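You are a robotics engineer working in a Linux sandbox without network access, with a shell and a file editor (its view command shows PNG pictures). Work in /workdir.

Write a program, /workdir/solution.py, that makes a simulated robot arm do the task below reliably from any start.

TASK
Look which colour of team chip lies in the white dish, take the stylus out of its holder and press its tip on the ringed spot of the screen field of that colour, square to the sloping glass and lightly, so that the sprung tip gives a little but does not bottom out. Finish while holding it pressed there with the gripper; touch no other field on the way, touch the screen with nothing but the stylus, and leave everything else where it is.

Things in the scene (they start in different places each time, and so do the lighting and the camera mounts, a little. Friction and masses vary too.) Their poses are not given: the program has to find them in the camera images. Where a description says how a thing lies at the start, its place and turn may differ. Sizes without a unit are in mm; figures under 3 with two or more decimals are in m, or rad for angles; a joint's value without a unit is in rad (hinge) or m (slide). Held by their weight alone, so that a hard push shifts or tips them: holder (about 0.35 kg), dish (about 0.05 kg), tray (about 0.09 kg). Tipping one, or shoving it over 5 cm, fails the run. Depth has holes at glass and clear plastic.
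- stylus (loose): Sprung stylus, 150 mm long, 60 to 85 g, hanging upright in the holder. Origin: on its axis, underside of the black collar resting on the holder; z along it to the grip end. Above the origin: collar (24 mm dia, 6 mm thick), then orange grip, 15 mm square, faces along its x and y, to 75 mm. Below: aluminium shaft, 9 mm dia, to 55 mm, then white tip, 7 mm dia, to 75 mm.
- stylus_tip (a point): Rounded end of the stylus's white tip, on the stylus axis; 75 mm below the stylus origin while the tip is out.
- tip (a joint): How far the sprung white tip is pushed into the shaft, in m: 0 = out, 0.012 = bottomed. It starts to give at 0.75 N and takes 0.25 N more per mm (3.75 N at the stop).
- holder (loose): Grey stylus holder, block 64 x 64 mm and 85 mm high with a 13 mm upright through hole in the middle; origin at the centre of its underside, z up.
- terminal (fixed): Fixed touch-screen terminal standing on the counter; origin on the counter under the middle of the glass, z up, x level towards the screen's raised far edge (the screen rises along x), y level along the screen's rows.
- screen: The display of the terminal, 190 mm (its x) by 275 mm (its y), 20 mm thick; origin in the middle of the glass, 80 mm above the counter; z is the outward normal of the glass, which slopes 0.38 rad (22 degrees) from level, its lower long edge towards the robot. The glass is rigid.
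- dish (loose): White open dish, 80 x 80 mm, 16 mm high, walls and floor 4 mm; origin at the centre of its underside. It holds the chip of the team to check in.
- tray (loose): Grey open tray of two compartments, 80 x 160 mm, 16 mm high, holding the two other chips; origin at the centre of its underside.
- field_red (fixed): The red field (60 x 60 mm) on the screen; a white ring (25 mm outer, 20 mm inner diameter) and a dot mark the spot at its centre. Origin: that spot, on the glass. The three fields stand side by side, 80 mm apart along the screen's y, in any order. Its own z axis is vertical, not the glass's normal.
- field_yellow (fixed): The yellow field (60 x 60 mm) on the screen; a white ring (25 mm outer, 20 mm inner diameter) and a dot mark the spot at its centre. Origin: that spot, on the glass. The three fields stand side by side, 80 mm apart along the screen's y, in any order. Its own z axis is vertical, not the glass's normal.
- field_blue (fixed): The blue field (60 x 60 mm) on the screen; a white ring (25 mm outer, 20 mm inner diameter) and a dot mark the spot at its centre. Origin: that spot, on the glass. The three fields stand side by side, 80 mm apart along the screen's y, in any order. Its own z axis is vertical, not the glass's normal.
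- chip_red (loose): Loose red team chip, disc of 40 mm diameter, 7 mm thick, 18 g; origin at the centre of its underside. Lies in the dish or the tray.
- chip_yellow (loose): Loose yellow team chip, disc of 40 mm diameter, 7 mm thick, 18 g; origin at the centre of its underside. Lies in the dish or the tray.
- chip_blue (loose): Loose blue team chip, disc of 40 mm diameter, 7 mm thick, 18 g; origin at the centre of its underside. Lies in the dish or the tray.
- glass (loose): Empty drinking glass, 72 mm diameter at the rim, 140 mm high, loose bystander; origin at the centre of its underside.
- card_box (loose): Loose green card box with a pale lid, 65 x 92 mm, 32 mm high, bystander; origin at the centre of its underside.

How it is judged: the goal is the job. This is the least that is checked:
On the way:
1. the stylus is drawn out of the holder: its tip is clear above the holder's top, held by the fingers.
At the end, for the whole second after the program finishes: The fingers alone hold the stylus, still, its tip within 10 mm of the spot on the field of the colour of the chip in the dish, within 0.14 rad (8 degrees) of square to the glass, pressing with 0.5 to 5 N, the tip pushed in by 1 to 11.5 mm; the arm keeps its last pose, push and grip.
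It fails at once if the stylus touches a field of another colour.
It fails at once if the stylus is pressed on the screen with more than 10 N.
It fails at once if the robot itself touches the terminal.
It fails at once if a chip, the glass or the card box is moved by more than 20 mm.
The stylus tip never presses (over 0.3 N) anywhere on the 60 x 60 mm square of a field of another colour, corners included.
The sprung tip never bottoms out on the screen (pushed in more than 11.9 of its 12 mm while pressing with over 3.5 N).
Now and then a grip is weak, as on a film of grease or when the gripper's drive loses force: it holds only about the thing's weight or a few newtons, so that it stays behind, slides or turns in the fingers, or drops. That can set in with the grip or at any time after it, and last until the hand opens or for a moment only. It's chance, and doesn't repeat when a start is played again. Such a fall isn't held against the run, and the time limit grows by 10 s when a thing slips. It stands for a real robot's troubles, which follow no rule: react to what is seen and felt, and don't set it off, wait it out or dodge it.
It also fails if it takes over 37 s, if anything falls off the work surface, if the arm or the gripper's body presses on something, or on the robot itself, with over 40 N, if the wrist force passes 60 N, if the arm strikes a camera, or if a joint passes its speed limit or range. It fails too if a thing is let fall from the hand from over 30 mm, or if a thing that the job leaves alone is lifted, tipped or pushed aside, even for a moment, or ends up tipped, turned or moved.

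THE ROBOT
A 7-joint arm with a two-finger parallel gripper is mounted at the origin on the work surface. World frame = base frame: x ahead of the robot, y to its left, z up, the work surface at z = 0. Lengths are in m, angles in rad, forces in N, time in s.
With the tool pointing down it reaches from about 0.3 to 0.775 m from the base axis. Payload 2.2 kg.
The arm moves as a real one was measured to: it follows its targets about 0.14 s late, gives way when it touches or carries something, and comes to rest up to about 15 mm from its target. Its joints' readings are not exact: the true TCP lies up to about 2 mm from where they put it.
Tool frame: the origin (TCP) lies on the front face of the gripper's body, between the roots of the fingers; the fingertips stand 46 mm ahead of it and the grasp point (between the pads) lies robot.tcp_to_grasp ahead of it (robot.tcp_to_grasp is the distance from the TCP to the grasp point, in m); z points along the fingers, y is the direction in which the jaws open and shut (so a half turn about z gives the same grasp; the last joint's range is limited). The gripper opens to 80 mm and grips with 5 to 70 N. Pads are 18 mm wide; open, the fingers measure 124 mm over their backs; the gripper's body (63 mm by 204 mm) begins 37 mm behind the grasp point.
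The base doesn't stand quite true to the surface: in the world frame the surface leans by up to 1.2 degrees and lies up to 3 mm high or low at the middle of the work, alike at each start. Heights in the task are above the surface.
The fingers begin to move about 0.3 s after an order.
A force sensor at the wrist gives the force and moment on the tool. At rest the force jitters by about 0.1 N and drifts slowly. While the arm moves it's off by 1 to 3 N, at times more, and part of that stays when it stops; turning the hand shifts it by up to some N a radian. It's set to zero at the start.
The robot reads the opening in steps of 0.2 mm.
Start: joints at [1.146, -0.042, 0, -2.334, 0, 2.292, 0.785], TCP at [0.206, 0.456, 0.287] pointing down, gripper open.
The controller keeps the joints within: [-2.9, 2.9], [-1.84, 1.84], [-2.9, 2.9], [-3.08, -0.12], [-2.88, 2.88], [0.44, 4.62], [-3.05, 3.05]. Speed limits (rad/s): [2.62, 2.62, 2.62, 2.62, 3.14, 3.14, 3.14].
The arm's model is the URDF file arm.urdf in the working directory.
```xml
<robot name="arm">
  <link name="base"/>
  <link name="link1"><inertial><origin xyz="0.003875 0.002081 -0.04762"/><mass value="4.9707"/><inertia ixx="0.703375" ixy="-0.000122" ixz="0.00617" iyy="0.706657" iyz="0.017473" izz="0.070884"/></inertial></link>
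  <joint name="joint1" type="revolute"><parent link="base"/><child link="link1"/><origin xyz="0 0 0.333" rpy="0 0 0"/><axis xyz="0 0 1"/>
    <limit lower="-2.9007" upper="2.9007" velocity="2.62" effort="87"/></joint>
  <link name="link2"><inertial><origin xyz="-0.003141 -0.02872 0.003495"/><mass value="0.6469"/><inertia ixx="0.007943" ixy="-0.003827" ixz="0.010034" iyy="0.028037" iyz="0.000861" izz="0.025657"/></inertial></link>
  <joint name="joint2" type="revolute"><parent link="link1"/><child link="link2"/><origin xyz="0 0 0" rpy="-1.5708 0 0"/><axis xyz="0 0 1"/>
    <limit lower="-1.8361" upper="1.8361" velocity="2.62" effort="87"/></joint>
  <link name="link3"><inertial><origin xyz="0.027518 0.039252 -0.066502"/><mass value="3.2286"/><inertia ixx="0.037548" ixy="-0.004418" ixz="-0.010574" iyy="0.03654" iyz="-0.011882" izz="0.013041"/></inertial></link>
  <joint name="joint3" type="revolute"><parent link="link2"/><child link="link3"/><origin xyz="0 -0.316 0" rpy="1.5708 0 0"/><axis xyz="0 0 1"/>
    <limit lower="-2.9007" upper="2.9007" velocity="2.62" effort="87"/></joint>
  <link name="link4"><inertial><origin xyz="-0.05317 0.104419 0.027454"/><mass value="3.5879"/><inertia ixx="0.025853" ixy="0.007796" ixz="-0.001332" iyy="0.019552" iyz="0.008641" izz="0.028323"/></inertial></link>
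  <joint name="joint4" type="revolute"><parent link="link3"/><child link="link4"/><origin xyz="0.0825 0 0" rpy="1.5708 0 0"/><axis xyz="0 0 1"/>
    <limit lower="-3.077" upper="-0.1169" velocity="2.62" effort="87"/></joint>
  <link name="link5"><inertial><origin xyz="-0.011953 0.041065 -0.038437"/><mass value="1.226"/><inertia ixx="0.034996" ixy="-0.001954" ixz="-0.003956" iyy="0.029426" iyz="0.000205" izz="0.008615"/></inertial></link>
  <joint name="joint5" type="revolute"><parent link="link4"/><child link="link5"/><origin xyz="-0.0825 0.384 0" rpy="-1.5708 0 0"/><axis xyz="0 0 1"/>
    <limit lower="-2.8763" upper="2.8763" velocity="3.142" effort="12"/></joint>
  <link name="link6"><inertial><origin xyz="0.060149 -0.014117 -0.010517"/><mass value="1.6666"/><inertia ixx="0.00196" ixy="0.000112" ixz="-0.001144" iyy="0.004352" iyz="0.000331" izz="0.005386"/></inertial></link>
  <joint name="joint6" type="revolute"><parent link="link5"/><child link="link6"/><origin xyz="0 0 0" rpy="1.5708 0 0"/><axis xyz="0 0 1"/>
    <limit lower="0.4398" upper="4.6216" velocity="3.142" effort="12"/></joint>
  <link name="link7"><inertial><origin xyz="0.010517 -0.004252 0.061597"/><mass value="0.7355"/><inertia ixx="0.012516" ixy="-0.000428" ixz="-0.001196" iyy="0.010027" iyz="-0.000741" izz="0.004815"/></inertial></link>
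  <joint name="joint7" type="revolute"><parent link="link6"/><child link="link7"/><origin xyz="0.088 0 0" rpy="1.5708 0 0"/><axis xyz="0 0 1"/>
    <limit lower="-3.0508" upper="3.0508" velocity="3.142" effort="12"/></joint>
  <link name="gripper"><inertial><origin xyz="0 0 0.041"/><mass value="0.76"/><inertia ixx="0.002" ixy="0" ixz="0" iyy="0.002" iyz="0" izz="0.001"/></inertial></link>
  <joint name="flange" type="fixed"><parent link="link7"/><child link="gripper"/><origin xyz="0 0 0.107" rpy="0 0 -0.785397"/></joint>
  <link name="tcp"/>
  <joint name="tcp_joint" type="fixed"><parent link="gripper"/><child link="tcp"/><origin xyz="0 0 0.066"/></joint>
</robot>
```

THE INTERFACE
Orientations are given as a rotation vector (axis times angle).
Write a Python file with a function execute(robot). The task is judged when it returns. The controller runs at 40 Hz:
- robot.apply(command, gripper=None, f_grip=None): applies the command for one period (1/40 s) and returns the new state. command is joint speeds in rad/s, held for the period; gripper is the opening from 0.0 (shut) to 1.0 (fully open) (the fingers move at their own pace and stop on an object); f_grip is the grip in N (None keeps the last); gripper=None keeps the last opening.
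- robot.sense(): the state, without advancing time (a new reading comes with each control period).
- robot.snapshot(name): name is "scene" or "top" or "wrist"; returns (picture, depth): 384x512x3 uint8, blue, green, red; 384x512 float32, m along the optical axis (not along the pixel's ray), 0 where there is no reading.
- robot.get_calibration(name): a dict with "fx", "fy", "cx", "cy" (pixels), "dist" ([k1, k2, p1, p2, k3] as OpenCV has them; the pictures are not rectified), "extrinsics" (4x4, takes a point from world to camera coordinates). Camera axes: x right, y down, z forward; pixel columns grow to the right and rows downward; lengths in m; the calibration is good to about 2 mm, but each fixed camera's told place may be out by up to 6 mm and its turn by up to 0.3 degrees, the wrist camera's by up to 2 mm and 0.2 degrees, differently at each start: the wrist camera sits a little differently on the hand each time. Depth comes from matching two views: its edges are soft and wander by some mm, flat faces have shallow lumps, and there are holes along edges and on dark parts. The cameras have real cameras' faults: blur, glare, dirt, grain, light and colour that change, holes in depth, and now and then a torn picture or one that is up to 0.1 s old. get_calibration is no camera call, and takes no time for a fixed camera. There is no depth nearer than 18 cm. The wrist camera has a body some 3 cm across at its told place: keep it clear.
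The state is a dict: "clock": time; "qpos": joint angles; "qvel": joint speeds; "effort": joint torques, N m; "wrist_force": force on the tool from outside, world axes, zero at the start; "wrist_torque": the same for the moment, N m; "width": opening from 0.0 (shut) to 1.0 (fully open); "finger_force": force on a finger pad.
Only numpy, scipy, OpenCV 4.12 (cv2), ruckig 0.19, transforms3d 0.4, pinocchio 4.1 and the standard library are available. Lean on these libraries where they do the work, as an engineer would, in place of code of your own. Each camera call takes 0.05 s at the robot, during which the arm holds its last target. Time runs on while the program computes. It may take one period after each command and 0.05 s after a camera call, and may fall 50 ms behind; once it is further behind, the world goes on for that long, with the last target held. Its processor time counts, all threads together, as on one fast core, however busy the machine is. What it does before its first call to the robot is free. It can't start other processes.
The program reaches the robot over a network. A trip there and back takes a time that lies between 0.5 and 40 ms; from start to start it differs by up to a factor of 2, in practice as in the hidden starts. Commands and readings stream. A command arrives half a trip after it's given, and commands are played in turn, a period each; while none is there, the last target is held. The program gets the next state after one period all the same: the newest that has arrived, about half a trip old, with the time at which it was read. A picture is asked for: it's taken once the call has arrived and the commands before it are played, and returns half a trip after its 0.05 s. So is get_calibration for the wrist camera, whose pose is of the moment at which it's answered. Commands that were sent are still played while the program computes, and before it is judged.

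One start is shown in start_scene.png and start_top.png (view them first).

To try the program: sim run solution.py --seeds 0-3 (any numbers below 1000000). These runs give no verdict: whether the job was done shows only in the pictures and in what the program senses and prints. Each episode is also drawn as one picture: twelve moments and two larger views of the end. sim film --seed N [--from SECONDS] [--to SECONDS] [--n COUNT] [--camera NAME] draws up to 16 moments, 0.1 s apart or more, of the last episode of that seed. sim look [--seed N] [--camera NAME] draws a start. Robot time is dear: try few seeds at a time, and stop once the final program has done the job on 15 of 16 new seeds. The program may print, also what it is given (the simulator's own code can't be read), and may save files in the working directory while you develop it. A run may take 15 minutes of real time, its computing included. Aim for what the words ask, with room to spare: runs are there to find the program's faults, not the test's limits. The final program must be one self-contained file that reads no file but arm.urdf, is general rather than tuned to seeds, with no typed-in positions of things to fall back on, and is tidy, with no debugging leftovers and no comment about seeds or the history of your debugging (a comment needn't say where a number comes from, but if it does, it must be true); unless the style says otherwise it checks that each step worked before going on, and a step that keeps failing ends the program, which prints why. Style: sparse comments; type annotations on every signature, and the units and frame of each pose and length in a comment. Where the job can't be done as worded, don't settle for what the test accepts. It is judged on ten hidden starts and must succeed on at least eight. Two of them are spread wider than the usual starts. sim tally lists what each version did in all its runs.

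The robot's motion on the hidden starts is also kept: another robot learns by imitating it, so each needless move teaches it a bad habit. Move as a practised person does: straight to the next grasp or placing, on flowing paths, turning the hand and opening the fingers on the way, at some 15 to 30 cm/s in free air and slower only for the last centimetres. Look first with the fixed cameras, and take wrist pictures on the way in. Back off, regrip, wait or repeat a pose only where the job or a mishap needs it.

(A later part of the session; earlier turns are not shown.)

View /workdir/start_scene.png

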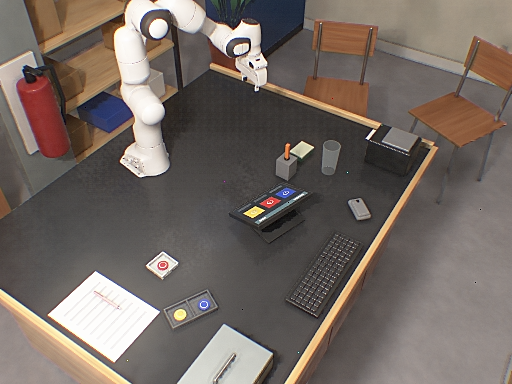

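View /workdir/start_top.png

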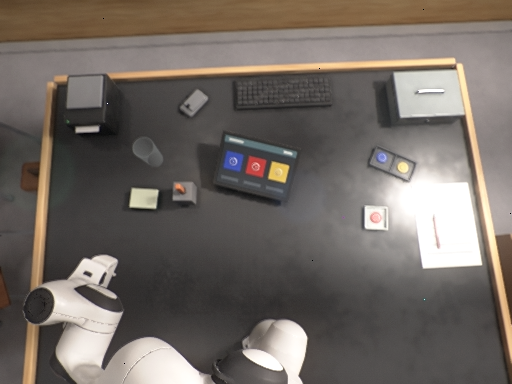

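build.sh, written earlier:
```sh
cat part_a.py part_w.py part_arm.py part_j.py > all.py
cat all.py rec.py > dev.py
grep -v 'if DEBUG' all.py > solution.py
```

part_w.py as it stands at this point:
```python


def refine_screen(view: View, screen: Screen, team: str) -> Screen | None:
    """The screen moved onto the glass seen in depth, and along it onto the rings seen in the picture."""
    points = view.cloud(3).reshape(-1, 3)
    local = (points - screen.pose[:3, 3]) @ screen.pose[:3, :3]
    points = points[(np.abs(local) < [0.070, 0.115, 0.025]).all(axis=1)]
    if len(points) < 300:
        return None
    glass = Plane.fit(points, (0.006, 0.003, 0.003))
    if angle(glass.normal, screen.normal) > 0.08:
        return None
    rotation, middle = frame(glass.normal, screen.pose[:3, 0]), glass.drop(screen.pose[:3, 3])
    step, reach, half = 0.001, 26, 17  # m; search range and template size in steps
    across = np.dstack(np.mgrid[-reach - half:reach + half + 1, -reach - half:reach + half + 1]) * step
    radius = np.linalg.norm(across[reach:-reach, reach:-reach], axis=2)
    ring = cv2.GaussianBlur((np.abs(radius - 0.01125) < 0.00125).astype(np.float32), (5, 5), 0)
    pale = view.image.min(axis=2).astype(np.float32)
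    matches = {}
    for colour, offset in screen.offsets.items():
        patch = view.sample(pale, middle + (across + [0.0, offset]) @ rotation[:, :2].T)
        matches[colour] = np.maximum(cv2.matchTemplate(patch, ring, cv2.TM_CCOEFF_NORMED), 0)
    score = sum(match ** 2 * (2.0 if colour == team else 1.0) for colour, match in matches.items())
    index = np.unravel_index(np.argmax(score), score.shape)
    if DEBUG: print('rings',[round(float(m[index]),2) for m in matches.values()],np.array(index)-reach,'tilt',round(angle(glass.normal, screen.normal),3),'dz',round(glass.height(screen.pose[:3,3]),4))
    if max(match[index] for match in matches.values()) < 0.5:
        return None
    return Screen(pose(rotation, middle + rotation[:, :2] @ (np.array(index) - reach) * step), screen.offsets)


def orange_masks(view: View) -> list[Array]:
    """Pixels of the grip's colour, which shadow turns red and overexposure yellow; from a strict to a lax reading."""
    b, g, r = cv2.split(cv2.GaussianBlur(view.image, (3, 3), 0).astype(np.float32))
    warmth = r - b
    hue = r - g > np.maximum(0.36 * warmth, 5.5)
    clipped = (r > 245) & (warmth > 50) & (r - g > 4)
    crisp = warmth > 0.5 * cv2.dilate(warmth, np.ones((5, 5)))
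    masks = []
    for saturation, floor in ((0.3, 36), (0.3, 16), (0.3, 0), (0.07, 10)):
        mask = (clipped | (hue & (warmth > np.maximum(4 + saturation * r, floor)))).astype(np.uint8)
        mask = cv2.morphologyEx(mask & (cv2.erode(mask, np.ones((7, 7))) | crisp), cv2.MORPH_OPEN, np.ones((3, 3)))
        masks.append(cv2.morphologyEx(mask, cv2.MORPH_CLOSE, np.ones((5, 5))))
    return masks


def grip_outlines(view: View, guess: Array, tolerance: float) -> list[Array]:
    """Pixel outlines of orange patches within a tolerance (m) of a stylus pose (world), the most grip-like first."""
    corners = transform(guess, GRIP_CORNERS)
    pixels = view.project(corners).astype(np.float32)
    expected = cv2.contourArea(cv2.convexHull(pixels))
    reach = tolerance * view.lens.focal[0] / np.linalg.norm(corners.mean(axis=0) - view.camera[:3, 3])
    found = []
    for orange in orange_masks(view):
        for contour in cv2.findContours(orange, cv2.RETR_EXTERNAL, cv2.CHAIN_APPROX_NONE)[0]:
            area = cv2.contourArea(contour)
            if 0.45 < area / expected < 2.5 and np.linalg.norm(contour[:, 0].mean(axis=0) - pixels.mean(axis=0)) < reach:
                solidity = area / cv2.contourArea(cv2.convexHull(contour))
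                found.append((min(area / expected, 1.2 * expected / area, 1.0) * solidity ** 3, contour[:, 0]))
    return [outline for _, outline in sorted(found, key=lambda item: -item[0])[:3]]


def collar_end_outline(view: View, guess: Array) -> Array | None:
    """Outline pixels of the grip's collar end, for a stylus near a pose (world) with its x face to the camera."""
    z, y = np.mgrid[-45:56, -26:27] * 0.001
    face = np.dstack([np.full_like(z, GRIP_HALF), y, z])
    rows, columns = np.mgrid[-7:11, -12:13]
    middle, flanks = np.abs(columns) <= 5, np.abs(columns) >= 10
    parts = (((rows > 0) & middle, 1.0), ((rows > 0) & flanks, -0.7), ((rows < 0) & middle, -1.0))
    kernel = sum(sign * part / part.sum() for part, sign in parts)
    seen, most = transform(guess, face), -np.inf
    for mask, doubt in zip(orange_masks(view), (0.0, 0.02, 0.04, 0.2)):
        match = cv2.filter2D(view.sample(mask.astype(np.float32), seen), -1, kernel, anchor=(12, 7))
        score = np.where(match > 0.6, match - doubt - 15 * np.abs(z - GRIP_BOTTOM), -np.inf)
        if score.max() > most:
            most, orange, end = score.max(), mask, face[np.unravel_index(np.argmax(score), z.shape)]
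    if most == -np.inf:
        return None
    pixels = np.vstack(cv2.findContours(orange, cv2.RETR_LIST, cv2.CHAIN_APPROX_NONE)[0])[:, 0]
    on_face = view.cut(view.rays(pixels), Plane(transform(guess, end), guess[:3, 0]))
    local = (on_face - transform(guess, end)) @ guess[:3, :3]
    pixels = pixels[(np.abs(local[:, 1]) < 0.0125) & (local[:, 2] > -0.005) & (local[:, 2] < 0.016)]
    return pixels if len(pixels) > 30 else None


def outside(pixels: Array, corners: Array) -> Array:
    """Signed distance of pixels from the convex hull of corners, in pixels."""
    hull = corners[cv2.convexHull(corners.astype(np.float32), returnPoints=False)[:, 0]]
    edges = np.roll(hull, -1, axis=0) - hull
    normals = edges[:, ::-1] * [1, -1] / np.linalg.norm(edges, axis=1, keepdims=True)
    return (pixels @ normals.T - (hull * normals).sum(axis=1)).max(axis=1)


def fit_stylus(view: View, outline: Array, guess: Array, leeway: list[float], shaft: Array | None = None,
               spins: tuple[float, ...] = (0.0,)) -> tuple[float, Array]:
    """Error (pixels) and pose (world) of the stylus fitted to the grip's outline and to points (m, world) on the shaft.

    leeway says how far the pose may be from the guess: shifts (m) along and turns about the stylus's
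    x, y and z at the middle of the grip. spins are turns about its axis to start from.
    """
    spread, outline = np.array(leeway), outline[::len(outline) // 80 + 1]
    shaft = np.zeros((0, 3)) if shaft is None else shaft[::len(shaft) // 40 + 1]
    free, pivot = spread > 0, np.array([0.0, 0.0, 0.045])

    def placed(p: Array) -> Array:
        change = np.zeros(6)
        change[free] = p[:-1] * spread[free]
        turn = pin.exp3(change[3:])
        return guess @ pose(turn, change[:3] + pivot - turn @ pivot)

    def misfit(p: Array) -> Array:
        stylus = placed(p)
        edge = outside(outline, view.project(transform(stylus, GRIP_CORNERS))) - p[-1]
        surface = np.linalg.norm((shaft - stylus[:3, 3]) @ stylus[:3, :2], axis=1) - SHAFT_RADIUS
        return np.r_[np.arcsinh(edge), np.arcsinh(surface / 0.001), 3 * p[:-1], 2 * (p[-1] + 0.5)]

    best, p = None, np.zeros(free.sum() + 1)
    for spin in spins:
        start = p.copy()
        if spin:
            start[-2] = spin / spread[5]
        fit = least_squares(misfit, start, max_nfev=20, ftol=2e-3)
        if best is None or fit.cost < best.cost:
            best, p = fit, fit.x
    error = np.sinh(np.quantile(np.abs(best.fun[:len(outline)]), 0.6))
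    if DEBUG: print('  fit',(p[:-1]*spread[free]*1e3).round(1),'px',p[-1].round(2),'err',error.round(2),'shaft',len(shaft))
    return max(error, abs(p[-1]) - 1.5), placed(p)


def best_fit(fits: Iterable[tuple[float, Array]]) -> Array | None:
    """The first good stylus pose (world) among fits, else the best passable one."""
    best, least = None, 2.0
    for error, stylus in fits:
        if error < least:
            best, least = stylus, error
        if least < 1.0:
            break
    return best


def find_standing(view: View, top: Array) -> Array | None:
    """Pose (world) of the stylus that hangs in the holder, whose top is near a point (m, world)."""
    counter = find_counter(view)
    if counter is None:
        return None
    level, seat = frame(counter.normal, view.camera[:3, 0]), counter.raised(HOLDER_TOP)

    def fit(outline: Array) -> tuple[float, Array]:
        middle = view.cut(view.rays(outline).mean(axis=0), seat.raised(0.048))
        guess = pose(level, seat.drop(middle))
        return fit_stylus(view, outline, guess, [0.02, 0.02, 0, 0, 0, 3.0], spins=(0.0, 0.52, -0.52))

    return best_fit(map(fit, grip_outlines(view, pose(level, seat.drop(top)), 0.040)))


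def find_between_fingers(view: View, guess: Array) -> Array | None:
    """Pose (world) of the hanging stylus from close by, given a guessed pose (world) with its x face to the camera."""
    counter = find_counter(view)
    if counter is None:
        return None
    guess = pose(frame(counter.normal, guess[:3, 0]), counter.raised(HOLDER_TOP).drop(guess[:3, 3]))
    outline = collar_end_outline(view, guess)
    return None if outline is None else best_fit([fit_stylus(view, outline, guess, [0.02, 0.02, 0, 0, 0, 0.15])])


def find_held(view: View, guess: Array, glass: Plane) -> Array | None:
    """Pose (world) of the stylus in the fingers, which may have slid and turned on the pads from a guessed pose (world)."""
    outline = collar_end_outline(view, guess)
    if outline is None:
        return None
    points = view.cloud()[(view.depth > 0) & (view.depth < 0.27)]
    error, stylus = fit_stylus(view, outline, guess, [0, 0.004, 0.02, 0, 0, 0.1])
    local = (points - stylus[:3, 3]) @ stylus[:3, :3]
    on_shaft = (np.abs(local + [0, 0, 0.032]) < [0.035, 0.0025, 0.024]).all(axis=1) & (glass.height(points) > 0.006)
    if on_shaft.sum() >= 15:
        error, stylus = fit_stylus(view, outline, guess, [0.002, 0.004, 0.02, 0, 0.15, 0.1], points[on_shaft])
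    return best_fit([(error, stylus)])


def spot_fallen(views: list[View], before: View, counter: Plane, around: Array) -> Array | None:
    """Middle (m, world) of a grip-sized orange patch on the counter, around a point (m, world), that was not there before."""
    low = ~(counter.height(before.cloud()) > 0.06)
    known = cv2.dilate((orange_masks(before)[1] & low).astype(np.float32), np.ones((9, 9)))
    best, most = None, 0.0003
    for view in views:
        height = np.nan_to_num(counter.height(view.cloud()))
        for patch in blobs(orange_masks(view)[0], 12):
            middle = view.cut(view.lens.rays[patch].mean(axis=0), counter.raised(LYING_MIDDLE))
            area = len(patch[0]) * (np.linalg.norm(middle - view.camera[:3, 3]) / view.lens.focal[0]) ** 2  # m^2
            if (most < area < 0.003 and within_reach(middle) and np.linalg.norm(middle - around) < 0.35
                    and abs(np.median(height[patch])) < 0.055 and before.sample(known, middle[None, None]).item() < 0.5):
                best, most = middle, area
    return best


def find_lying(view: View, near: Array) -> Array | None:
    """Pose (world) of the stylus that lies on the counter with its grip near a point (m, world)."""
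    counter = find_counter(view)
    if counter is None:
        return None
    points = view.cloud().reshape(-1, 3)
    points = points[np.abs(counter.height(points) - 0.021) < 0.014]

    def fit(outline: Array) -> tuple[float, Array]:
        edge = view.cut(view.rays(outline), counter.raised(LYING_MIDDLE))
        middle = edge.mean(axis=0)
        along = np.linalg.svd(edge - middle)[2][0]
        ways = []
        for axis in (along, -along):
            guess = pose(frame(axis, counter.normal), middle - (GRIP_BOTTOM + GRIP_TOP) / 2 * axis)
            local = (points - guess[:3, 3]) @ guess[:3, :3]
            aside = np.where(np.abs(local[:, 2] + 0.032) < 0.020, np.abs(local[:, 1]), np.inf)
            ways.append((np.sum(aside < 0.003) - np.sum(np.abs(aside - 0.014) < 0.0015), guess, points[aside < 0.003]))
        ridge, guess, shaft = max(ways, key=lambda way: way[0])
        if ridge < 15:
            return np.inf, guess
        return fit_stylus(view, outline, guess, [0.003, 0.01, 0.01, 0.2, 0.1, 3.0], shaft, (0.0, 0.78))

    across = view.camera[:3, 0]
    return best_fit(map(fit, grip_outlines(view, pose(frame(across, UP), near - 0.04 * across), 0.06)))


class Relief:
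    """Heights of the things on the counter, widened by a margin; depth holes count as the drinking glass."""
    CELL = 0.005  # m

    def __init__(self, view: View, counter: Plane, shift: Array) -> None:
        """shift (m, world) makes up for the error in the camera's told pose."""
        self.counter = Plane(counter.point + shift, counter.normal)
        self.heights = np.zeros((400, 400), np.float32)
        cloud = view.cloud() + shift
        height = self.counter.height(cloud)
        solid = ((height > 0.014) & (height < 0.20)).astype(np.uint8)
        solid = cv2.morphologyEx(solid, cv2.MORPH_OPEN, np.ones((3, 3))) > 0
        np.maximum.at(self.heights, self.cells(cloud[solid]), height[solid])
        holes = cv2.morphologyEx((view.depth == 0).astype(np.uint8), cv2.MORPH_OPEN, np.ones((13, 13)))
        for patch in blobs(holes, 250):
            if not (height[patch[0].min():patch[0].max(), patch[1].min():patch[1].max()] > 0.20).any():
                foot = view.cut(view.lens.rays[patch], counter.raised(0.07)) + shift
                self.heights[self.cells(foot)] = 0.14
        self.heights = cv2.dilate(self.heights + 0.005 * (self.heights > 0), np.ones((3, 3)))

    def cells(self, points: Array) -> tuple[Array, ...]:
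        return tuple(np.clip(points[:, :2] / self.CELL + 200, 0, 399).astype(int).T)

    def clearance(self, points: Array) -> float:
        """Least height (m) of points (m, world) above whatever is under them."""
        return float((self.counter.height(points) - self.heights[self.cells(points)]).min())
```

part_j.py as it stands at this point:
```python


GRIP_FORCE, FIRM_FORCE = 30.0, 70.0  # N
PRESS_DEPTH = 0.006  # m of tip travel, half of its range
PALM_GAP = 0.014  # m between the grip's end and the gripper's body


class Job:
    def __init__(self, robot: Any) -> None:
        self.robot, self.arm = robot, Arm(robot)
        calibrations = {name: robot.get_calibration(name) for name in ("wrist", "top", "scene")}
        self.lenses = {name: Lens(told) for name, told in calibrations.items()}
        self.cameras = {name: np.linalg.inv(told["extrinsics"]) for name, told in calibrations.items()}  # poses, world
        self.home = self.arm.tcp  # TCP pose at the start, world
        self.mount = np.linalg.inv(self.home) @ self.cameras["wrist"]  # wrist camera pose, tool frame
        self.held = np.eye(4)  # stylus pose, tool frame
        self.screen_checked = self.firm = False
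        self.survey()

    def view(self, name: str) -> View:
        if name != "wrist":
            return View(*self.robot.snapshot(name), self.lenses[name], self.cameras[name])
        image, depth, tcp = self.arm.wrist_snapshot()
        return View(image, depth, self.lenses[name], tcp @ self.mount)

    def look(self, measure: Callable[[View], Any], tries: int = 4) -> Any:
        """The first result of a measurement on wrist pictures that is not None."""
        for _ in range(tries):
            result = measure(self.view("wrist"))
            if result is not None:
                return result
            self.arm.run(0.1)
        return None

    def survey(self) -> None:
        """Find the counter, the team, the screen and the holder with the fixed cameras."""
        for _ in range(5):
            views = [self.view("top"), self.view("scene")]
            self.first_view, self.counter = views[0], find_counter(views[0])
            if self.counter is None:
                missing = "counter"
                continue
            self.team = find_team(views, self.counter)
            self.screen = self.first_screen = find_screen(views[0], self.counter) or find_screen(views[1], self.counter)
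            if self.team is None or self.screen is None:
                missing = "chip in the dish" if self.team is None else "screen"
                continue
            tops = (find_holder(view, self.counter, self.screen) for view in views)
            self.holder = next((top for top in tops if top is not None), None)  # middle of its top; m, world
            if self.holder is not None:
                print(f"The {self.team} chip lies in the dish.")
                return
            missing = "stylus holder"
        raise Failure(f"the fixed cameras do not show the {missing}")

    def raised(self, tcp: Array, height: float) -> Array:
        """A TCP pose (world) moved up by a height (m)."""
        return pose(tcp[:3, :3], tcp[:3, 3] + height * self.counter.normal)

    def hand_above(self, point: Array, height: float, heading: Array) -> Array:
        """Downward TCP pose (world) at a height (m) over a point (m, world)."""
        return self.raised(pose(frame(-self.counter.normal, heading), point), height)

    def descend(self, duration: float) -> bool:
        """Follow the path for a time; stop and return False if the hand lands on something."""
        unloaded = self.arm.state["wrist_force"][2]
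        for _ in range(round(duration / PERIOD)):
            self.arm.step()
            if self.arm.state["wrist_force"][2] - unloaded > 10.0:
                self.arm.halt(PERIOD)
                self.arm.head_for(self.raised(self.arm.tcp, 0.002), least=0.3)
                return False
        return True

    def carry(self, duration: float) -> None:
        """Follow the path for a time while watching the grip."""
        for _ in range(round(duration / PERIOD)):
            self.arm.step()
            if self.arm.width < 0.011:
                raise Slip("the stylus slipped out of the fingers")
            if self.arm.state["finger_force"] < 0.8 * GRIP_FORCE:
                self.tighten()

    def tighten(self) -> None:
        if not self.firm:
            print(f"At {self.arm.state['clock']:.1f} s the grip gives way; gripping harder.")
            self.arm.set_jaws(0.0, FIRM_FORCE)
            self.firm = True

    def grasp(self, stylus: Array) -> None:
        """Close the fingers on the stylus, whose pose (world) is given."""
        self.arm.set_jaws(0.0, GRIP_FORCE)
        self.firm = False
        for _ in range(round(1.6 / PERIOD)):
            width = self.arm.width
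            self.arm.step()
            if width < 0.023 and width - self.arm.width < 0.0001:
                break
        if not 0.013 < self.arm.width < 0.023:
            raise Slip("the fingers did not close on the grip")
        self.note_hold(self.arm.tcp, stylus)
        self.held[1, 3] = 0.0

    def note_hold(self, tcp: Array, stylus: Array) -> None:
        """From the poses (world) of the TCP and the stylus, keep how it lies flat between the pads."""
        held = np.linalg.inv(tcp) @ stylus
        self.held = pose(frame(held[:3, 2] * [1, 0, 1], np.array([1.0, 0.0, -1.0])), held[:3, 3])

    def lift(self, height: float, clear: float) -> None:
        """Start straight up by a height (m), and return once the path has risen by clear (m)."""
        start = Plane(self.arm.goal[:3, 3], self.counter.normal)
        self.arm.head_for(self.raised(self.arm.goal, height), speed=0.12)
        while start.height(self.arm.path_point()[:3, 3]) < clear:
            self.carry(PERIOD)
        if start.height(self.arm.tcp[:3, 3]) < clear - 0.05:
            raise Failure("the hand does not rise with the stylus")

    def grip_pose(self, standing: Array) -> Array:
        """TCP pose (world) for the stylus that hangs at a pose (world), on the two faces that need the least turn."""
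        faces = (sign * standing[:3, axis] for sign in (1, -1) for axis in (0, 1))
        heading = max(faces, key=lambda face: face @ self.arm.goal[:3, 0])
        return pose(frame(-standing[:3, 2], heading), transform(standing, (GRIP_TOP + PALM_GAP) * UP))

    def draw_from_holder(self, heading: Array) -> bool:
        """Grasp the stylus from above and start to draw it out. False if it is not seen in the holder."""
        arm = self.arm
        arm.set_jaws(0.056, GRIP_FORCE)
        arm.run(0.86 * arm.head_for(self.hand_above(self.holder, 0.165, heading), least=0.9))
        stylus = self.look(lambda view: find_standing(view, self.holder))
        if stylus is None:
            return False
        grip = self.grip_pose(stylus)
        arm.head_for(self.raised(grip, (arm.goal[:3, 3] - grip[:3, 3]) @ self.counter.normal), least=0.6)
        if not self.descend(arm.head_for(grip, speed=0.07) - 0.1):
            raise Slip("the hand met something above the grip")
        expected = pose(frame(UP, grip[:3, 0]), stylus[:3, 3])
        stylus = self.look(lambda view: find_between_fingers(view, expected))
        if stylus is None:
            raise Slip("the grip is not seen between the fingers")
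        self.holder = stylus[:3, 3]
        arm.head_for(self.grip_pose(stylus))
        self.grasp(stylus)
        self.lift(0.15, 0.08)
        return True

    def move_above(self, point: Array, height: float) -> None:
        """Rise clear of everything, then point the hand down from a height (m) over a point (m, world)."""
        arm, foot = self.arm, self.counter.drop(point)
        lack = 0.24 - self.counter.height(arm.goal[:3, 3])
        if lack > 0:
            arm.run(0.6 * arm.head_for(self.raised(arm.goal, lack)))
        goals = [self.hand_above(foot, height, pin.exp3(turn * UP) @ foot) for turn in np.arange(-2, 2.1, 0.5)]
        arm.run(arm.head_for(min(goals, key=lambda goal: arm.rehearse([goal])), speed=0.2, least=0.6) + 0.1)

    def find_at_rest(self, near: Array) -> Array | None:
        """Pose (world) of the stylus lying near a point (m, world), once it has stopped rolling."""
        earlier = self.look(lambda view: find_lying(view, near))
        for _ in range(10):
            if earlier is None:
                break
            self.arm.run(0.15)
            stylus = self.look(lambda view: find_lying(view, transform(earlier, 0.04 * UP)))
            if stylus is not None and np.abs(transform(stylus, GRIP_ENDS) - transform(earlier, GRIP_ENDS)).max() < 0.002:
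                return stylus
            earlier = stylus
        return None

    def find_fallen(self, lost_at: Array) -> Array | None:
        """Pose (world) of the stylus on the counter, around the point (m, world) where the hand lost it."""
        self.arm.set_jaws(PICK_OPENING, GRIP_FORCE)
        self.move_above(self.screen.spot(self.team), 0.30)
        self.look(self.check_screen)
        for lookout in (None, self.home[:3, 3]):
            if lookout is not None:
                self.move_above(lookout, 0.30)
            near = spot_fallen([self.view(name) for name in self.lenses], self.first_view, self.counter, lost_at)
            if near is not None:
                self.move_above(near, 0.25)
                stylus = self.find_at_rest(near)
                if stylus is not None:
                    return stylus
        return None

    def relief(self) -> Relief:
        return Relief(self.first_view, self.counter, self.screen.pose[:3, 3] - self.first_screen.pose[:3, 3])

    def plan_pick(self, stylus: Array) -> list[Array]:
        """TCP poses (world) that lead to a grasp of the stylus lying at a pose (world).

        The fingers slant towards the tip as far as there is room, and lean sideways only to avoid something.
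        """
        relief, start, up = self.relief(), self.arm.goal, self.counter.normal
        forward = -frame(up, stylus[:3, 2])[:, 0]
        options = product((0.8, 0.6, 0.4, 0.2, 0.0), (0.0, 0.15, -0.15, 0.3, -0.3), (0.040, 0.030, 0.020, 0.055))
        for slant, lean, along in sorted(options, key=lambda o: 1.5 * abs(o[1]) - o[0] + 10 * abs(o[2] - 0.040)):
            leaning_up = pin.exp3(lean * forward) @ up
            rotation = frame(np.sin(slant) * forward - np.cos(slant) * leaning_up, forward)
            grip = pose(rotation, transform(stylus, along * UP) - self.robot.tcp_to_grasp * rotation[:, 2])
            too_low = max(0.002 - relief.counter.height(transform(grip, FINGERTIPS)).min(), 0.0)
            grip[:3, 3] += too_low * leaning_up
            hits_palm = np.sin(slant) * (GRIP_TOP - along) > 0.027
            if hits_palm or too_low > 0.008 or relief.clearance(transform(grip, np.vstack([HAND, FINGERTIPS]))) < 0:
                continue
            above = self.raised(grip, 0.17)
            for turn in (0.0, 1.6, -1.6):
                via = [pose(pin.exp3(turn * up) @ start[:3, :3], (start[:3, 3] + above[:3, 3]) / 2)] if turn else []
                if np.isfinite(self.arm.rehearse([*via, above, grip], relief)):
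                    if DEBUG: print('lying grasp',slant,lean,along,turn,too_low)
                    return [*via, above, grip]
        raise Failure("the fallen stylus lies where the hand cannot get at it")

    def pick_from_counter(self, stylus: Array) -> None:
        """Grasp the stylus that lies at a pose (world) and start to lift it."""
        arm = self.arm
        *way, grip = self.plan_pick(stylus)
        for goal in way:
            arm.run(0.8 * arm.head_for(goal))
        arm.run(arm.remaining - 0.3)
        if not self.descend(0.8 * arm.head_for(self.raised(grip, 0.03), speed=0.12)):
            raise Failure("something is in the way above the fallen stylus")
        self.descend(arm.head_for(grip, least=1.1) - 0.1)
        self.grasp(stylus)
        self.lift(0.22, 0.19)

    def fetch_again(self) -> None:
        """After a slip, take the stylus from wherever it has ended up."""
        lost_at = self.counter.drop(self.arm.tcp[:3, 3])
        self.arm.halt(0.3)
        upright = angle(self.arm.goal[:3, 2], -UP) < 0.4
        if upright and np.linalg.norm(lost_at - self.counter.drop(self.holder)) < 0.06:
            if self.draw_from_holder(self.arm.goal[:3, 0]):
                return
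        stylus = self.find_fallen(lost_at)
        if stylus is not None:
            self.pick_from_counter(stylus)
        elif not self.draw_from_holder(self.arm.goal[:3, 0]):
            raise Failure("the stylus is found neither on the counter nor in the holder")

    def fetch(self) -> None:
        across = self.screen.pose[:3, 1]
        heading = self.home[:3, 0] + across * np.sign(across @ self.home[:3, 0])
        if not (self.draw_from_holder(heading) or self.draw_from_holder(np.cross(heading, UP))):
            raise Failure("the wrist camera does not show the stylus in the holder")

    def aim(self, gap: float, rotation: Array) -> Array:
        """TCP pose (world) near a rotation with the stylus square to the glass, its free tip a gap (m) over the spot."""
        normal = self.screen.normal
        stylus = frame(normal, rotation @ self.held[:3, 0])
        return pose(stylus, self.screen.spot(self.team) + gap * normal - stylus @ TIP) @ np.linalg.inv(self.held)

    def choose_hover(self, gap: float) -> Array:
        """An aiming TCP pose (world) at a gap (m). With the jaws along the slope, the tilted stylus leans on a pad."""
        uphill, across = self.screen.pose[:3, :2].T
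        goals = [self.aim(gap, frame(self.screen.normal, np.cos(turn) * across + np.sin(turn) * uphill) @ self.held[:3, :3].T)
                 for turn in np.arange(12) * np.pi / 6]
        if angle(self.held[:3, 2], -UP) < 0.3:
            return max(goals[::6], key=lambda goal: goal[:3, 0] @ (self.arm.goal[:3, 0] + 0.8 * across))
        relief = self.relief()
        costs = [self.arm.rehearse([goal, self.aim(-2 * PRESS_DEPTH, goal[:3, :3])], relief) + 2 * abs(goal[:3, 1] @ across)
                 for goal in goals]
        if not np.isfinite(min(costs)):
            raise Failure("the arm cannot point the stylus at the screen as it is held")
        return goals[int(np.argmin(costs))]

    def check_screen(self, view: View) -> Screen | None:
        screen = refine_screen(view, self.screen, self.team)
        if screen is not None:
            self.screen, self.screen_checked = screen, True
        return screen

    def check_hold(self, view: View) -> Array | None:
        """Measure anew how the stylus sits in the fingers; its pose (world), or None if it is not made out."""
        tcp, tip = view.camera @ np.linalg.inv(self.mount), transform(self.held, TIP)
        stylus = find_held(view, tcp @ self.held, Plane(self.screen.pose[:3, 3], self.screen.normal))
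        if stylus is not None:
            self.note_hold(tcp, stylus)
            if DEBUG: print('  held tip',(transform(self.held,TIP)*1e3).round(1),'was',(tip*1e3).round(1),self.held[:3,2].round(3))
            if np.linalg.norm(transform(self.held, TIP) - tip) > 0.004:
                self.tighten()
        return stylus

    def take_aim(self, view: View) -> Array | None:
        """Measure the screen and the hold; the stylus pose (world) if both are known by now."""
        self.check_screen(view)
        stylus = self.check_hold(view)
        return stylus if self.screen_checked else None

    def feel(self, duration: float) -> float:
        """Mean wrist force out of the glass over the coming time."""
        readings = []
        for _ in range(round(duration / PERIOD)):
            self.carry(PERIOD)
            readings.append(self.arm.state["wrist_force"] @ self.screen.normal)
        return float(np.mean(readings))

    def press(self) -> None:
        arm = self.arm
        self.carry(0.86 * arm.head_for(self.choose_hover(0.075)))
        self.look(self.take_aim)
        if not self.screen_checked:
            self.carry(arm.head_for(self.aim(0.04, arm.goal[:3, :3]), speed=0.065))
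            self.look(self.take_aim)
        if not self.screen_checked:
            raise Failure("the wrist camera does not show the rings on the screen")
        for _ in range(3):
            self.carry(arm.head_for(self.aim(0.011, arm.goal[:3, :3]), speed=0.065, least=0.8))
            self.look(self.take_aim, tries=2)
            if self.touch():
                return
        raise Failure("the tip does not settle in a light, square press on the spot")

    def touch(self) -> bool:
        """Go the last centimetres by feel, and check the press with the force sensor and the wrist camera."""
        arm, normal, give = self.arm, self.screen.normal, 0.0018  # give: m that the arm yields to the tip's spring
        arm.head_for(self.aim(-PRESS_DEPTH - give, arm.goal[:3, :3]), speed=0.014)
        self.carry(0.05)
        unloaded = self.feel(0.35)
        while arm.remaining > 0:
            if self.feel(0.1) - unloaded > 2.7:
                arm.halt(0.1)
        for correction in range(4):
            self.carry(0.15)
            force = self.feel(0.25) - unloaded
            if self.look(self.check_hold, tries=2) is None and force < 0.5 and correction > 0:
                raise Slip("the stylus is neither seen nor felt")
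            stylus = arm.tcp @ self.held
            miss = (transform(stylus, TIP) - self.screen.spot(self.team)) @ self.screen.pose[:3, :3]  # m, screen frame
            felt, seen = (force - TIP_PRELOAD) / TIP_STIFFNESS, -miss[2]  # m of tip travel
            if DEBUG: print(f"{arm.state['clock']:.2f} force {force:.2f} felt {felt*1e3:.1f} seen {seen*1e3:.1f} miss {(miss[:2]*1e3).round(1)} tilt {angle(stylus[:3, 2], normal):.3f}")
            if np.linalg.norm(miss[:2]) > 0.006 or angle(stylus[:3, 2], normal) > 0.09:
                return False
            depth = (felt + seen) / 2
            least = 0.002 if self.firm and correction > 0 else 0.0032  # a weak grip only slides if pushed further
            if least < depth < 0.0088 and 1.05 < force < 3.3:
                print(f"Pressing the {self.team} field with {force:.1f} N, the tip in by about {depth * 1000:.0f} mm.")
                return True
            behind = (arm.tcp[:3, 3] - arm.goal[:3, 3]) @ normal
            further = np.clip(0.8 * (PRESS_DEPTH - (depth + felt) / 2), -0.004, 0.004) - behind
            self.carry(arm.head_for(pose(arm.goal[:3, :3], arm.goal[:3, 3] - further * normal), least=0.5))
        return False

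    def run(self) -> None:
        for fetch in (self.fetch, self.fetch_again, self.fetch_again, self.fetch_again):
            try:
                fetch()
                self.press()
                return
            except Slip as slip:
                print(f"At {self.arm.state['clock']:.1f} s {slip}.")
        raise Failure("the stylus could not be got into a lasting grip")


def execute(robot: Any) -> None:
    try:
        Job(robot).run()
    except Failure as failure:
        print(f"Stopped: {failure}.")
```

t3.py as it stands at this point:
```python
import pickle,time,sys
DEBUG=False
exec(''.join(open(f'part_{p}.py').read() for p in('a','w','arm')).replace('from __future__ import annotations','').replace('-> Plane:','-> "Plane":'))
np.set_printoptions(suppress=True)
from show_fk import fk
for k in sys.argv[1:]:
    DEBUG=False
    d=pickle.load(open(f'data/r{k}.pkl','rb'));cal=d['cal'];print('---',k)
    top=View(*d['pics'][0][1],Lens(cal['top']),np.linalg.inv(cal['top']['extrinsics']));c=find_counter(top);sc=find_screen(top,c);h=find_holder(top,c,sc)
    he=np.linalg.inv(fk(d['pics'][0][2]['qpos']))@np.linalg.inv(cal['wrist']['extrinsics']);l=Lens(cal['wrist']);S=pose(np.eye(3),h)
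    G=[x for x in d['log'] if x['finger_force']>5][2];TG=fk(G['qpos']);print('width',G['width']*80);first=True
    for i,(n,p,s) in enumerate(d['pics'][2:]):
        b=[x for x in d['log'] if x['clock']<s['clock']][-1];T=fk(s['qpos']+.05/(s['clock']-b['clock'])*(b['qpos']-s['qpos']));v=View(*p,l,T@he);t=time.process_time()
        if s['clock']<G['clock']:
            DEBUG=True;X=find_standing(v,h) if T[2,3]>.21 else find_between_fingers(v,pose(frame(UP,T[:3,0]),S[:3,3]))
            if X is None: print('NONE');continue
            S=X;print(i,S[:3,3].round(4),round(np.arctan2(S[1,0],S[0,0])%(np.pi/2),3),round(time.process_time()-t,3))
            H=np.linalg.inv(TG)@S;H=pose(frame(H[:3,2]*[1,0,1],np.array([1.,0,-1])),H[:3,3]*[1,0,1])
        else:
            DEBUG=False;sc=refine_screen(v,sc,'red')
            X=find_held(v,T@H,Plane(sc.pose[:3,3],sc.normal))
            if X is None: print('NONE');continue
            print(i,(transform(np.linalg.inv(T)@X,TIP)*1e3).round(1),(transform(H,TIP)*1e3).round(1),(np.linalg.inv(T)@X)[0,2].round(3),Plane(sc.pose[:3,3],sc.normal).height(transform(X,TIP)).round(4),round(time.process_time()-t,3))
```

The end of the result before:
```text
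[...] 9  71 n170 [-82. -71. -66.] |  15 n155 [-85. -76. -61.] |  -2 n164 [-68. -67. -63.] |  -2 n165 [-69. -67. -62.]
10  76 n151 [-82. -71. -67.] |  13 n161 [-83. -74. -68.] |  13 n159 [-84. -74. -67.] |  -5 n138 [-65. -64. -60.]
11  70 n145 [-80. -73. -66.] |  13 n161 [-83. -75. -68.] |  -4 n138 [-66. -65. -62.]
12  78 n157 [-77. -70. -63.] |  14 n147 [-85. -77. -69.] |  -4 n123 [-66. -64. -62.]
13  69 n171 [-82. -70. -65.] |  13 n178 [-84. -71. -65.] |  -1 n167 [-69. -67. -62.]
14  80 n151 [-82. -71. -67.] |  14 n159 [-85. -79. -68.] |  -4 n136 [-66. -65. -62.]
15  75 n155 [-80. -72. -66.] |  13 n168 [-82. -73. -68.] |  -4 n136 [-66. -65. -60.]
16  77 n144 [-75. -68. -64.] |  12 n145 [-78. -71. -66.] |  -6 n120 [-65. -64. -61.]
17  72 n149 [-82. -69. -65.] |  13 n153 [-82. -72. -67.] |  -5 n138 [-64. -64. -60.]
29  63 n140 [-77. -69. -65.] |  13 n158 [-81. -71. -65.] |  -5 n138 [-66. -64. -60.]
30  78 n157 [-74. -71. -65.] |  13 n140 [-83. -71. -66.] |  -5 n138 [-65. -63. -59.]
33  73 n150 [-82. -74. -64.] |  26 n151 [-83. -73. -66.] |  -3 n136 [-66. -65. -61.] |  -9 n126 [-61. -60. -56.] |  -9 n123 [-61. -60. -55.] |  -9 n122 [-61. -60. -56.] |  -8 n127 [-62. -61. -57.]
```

```bash
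cd /workdir; python3 - <<'E'
w=open('part_w.py').read()
w=w.replace('''def grip_outlines(view: View, guess: Array, tolerance: float) -> list[Array]:
    """Pixel outlines of orange patches within a tolerance (m) of a stylus pose (world), the most grip-like first."""
    corners = transform(guess, GRIP_CORNERS)
''','''def grip_outlines(view: View, corners: Array, tolerance: float) -> list[Array]:
    """Pixel outlines of orange patches within a tolerance (m) of the grip's expected corners (m, world), likeliest first."""
''')
w=w.replace('''def collar_end_outline(view: View, guess: Array) -> Array | None:
    """Outline pixels of the grip's collar end, for a stylus near a pose (world) with its x face to the camera."""''','''def collar_end_outline(view: View, guess: Array, aside: float) -> Array | None:
    """Outline pixels of the grip's collar end, at most aside (m) of a stylus pose (world) whose x faces the camera."""''')
w=w.replace("np.where(match > 0.6, match","np.where((match > 0.6) & (np.abs(y) <= aside), match")
w=w.replace("spins: tuple[float, ...] = (0.0,)) ->","spins: tuple[float, ...] = (0.0,), corners: Array = GRIP_CORNERS) ->")
w=w.replace("spins are turns about its axis to start from.","spins are turns about its axis to start from, and corners\n    (m, stylus frame) span the part of the grip that the outline shows.")
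w=w.replace("view.project(transform(stylus, GRIP_CORNERS))","view.project(transform(stylus, corners))")
w=w.replace("    free, pivot = spread > 0, np.array([0.0, 0.0, 0.045])\n","    free = spread > 0\n").replace("""        turn = pin.exp3(change[3:])
        return guess @ pose(turn, change[:3] + pivot - turn @ pivot)
""","""        return nudged(guess, change[:3], change[3:])
""")
w=w.replace("def fit_stylus(",'''def nudged(stylus: Array, shift: Array, turn: Array) -> Array:
    """A stylus pose (world) after a shift (m) and a turn about the middle of the grip, both in its own frame."""
    rotation, pivot = pin.exp3(turn), 0.045 * UP
    return stylus @ pose(rotation, shift + pivot - rotation @ pivot)


def fit_stylus(''')
i,j=w.index("    def fit(outline: Array) -> tuple[float, Array]:\n        middle = view.cut"),w.index("def find_between_fingers")
w=w[:i]+'''    def fits() -> Iterable[tuple[float, Array]]:
        # Against the light only the grip's top face shows its colour.
        for corners, height in ((GRIP_CORNERS, 0.048), (GRIP_CORNERS[1::2], GRIP_TOP)):
            for outline in grip_outlines(view, transform(pose(level, seat.drop(top)), corners), 0.040):
                guess = pose(level, seat.drop(view.cut(view.rays(outline).mean(axis=0), seat.raised(height))))
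                yield fit_stylus(view, outline, guess, [0.02, 0.02, 0, 0, 0, 3.0], spins=(0.0, 0.52, -0.52), corners=corners)

    return best_fit(fits())


'''+w[j:]
w=w.replace("outline = collar_end_outline(view, guess)\n    return None","outline = collar_end_outline(view, guess, 0.014)\n    return None")
i,j=w.index("def find_held"),w.index("def spot_fallen")
w=w[:i]+'''def follow_shaft(view: View, guess: Array, glass: Plane) -> tuple[Array, Array | None]:
    """A guessed pose (world) of the held stylus moved onto its shaft as seen in depth, and the points (m, world) on it."""
    points = view.cloud()[(view.depth > 0) & (view.depth < 0.30)]
    points, stylus = points[glass.height(points) > 0.005], guess
    for window in ((0.050, 0.0055), (0.010, 0.0025), (0.004, 0.0022)):
        local = (points - stylus[:3, 3]) @ stylus[:3, :3]
        on_shaft = (np.abs(local - [0.003, 0.0, -0.065]) < [*window, 0.057]).all(axis=1)
        if on_shaft.sum() < 30:
            return guess, None
        x, y, z = np.median(local[on_shaft], axis=0)
        stylus = nudged(stylus, np.array([0.0, y, 0.0]), np.array([0.0, np.arctan((x - 0.9 * SHAFT_RADIUS) / (z - 0.045)), 0.0]))
    shaft, along = points[on_shaft], local[on_shaft, 2]
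    # The tip's end is smeared in depth, so a point some 9 mm short of it is used, and only for a clear slide.
    near_end = np.argsort(along)[14]
    slide = along[near_end] - (TIP[2] + 0.009)
    if glass.height(shaft[near_end]) > 0.015 and abs(slide) > 0.005:
        stylus, along = nudged(stylus, slide * UP, np.zeros(3)), along - slide
    return stylus, shaft[along > -0.056]


def find_held(view: View, guess: Array, glass: Plane) -> Array | None:
    """Pose (world) of the stylus in the fingers, which may have slid and turned on the pads from a guessed pose (world).

    Depth gives it roughly in any light; the grip's outline refines it where the two agree.
    """
    rough, shaft = follow_shaft(view, guess, glass)
    outline = collar_end_outline(view, rough, 0.004)
    if outline is not None:
        leeway = [0, 0.004, 0.02, 0, 0, 0.1] if shaft is None else [0.002, 0.004, 0.02, 0, 0.15, 0.1]
        fine = best_fit([fit_stylus(view, outline, rough, leeway, shaft)])
        if fine is not None and np.linalg.norm(transform(fine, TIP) - transform(rough, TIP)) < 0.0065:
            return fine
    return None if shaft is None else rough


'''+w[j:]
w=w.replace("""    across = view.camera[:3, 0]
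    return best_fit(map(fit, grip_outlines(view, pose(frame(across, UP), near - 0.04 * across), 0.06)))""","""    across = view.camera[:3, 0]
    corners = transform(pose(frame(across, UP), near - 0.04 * across), GRIP_CORNERS)
    return best_fit(map(fit, grip_outlines(view, corners, 0.06)))""")
open('part_w.py','w').write(w)

j=open('part_j.py').read()
j=j.replace("""        stylus = self.look(lambda view: find_between_fingers(view, expected))
        if stylus is None:
            raise Slip("the grip is not seen between the fingers")
        self.holder = stylus[:3, 3]
        arm.head_for(self.grip_pose(stylus))
""","""        closer = self.look(lambda view: find_between_fingers(view, expected), tries=2)
        if closer is not None:
            stylus = closer
            arm.head_for(self.grip_pose(stylus))
        self.holder = stylus[:3, 3]
""")
j=j.replace("force < 0.5 and correction > 0:","force < 0.5 and correction > 1:")
j=j.replace("""            depth = (felt + seen) / 2
""","""            depth = (felt + np.clip(seen, felt - 0.004, felt + 0.004)) / 2
""")
open('part_j.py','w').write(j)
t=open('t3.py').read().replace("DEBUG=True;X=","X=").replace("-> \"Plane\":'))","-> \"Plane\":').replace('-> Stroke:',':'))").replace("            print(i,(transform","            Y=follow_shaft(v,T@H,Plane(sc.pose[:3,3],sc.normal))[0];print('r',(transform(np.linalg.inv(T)@Y,TIP)*1e3).round(1),(transform")
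t=t.replace(",(transform(H,TIP)*1e3).round(1),(np.linalg.inv(T)@X)[0,2].round(3),Plane(sc.pose[:3,3],sc.normal).height(transform(X,TIP)).round(4),round(time.process_time()-t,3))",",'|')").replace("d['pics'][2:])","d['pics'][2:12])")
open('t3.py','w').write(t)
E
sh build.sh; OMP_NUM_THREADS=1 python3 t3.py 4 5 6 7 8 9 10 11 12 13 14 15 16 17 33 | paste -sd' ' | sed 's/--- /\n\n/g; s/  */ /g'
```

```text


4 width 14.75776397515528 0 [0.3779 0.243 0.084 ] 1.014 0.026 1 [0.377 0.2427 0.0843] 0.948 0.015 r [ -3.5 -0.4 164.7] [ -3.7 0.1 164.7] | r [ -3.5 -0.5 164.7] [ -3.7 0.1 164.7] | r [ -3.3 -0.3 164.7] [ -3.6 0.1 164.7] | 

5 width 14.593788819875776 0 [0.5217 0.2721 0.0868] 0.494 0.037 1 [0.521 0.2718 0.0869] 0.541 0.019 r [ -6.7 -0.5 164.5] [ -6.5 0.3 164.2] | r [ -7. -2.3 164.5] [ -5.9 0.3 164. ] | r [ -6.8 -0.6 164.5] [ -6.5 0.4 164.3] | r [ -7.1 0.2 164.5] [ -7.2 0.3 164.5] | r [ -6.2 -0.4 164.5] [ -6.3 0.1 164.4] | r [ -6.8 -0.5 164.5] [ -6.7 0.3 164.3] | r [ -6.7 -0.5 164.5] [ -6.6 0.5 163.8] | r [ -6.9 -0.4 164.5] [ -7. 0.5 164. ] | 

6 width 14.75776397515528 0 [0.4004 0.3893 0.0852] 1.103 0.026 1 [0.3997 0.3889 0.0856] 1.048 0.015 r [ 2.2 0.2 165.6] [ 1.8 0.2 164.1] | r [ 2.1 0.2 165.6] [ 1.8 0.1 164.3] | r [ 1.9 0. 165.6] [ 1.7 0.1 164.2] | r [ 2.1 0.8 165.6] [ 1.9 0.2 164.2] | r [ 2.1 0.1 165.6] [ 1.8 0.2 163.6] | r [ 2.2 0.8 156.4] [ 2.2 0.8 156.4] | r [ 2. 0.8 165.6] [ 1.8 0.1 164. ] | r [ 1.6 0.1 151.1] [ 1.6 0.1 151.1] | 

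7 width 14.75776397515528 0 [0.5663 0.2679 0.0886] 0.192 0.034 1 [0.567 0.2675 0.0889] 0.3 0.015 r [ 0.7 0.8 165.4] [ 0.4 0.5 164. ] | r [ 0.4 0.8 165.5] [ 0.2 0.3 164.1] | r [ 0.8 0.8 165.4] [ 0.5 0.4 164. ] | r [ 0.9 0.8 165.4] [ 0.3 0.2 164.2] | r [ 0.2 0.8 165.5] [ -0.3 0.5 164.2] | r [ 1. 0.8 165.4] [ 0.5 0.3 164.2] | r [ 0.5 0.8 165.4] [ 0.2 0.4 164.1] | 

8 width 14.75776397515528 0 [0.4328 0.1697 0.0872] 1.332 0.022 1 [0.4332 0.1689 0.087 ] 1.418 0.015 r [ 0.8 -0.4 166.2] [ 0.5 -0.7 165.5] | r [ 0.9 0.1 166.2] [ 0.9 -0.8 165.1] | r [ 0.7 0.1 166.2] [ 0.5 -0.9 165.2] | 

9 width 14.75776397515528 0 [0.4515 0.3012 0.086 ] 0.016 0.042 1 [0.4513 0.2998 0.0859] 1.538 0.015 r [ 1.9 -1.6 165.5] [ 1.6 -1.5 168. ] | r [ 2. -2.1 165.5] [ 1.8 -1.7 167.7] | r [ 1.8 -1.2 165.5] [ 1.7 -1.7 167.9] | r [ 1.9 -1.6 165.5] [ 1.5 -1.7 167.9] | 

10 width 14.75776397515528 0 [0.4373 0.29 0.0852] 1.536 0.025 1 [0.4375 0.2895 0.0853] 1.535 0.015 r [ 1.3 0.2 166.1] [ 1.2 1. 164.7] | r [ 1.3 0.8 166.1] [ 1.1 1.2 165. ] | r [ 1.5 0.8 166.1] [ 1.3 1.1 164.8] | r [ 1.4 0.8 166.1] [ 1.1 1.3 165.2] | 

11 width 14.75776397515528 0 [0.3473 0.248 0.0847] 1.08 0.035 1 [0.3463 0.2481 0.0852] 1.047 0.015 r [ 2. -0.4 165.4] [ 2. 0.4 165.4] | r [ 2.4 0.1 165.4] [ 2.3 0.2 165.3] | r [ 2.7 0.2 165.4] [ 2.4 0.3 164.6] | 

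12 width 14.921739130434784 0 [0.5403 0.3592 0.0871] 1.516 0.025 1 [0.5407 0.3591 0.0871] 1.529 0.028 2 [0.5406 0.3563 0.0872] 1.412 0.017 r [ 2.4 -0.4 164.4] [ 2.3 -0.4 164.6] | r [ 2.3 0.1 164.4] [ 2.1 -0.4 163.7] | r [ 2.5 0.2 164.4] [ 2.3 -0.4 164.4] | 

13 width 14.75776397515528 0 [0.5311 0.1148 0.088 ] 0.557 0.025 1 [0.5327 0.1145 0.088 ] 0.624 0.017 r [ -1.1 -1. 170.5] [ -1.4 -0.7 170. ] | r [ -1.2 -0.5 171.4] [ -1.3 -0.3 171. ] | r [ -1. -0.5 165. ] [ -1.2 -0.9 169.5] | 

14 width 14.75776397515528 0 [0.5197 0.3164 0.086 ] 1.278 0.022 1 [0.5183 0.3155 0.0863] 1.298 0.015 r [ 2.2 0.8 164.7] [ 2.1 0.9 163.6] | r [ 2.5 0.8 164.7] [ 2.3 0.9 163.4] | r [ 2.7 0.8 164.7] [ 2.2 1. 163.4] | 

15 width 14.75776397515528 0 [0.4218 0.3078 0.0849] 0.761 0.025 1 [0.4222 0.3065 0.0851] 0.769 0.015 r [ 2.2 0.2 166. ] [ 2. 0. 164.7] | r [ 2.3 0.8 166. ] [ 2.2 0.1 164.8] | r [ 2.4 0.8 166. ] [ 2. 0. 165.] | 

16 width 14.75776397515528 0 [0.5346 0.2346 0.0878] 1.445 0.029 1 [0.5346 0.2372 0.0879] 1.382 0.015 r [ 2.5 0.8 164.8] [ 2.4 0. 164. ] | r [ 2.7 0.8 164.8] [ 2.7 -0. 164. ] | r [ 1.9 0.8 164.8] [ 1.7 0. 164.3] | 

17 width 15.249689440993787 0 [0.5825 0.3909 0.0867] 1.339 0.042 1 [0.5836 0.3896 0.087 ] 1.421 0.024 r [ 1.7 0.2 165.4] [ 1.4 0.3 165.1] | r [ 1.8 0.8 165.4] [ 1.7 0.3 165. ] | r [ 0.3 -0.5 165.4] [ -0. -0.4 165.1] | 

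33 width 14.75776397515528 0 [0.5967 0.2108 0.0868] 0.969 0.076 1 [0.5977 0.2104 0.0868] 0.95 0.04 2 [0.5976 0.2105 0.0868] 0.928 0.033 3 [0.5976 0.2104 0.0868] 0.945 0.053 4 [0.5982 0.2098 0.0867] 0.982 0.042 5 [0.5977 0.2089 0.0864] 1.01 0.02 r [ 0.4 -1. 164.6] [ 0.4 -1. 164.6] | r [ -0.1 -0.4 164.6] [ -0.1 -0.4 164.6] | r [ 0.5 -0.4 164.6] [ 0.5 -0.4 164.6] | r [ 0.8 -0.5 164.6] [ 0.8 -0.5 164.6] |
```

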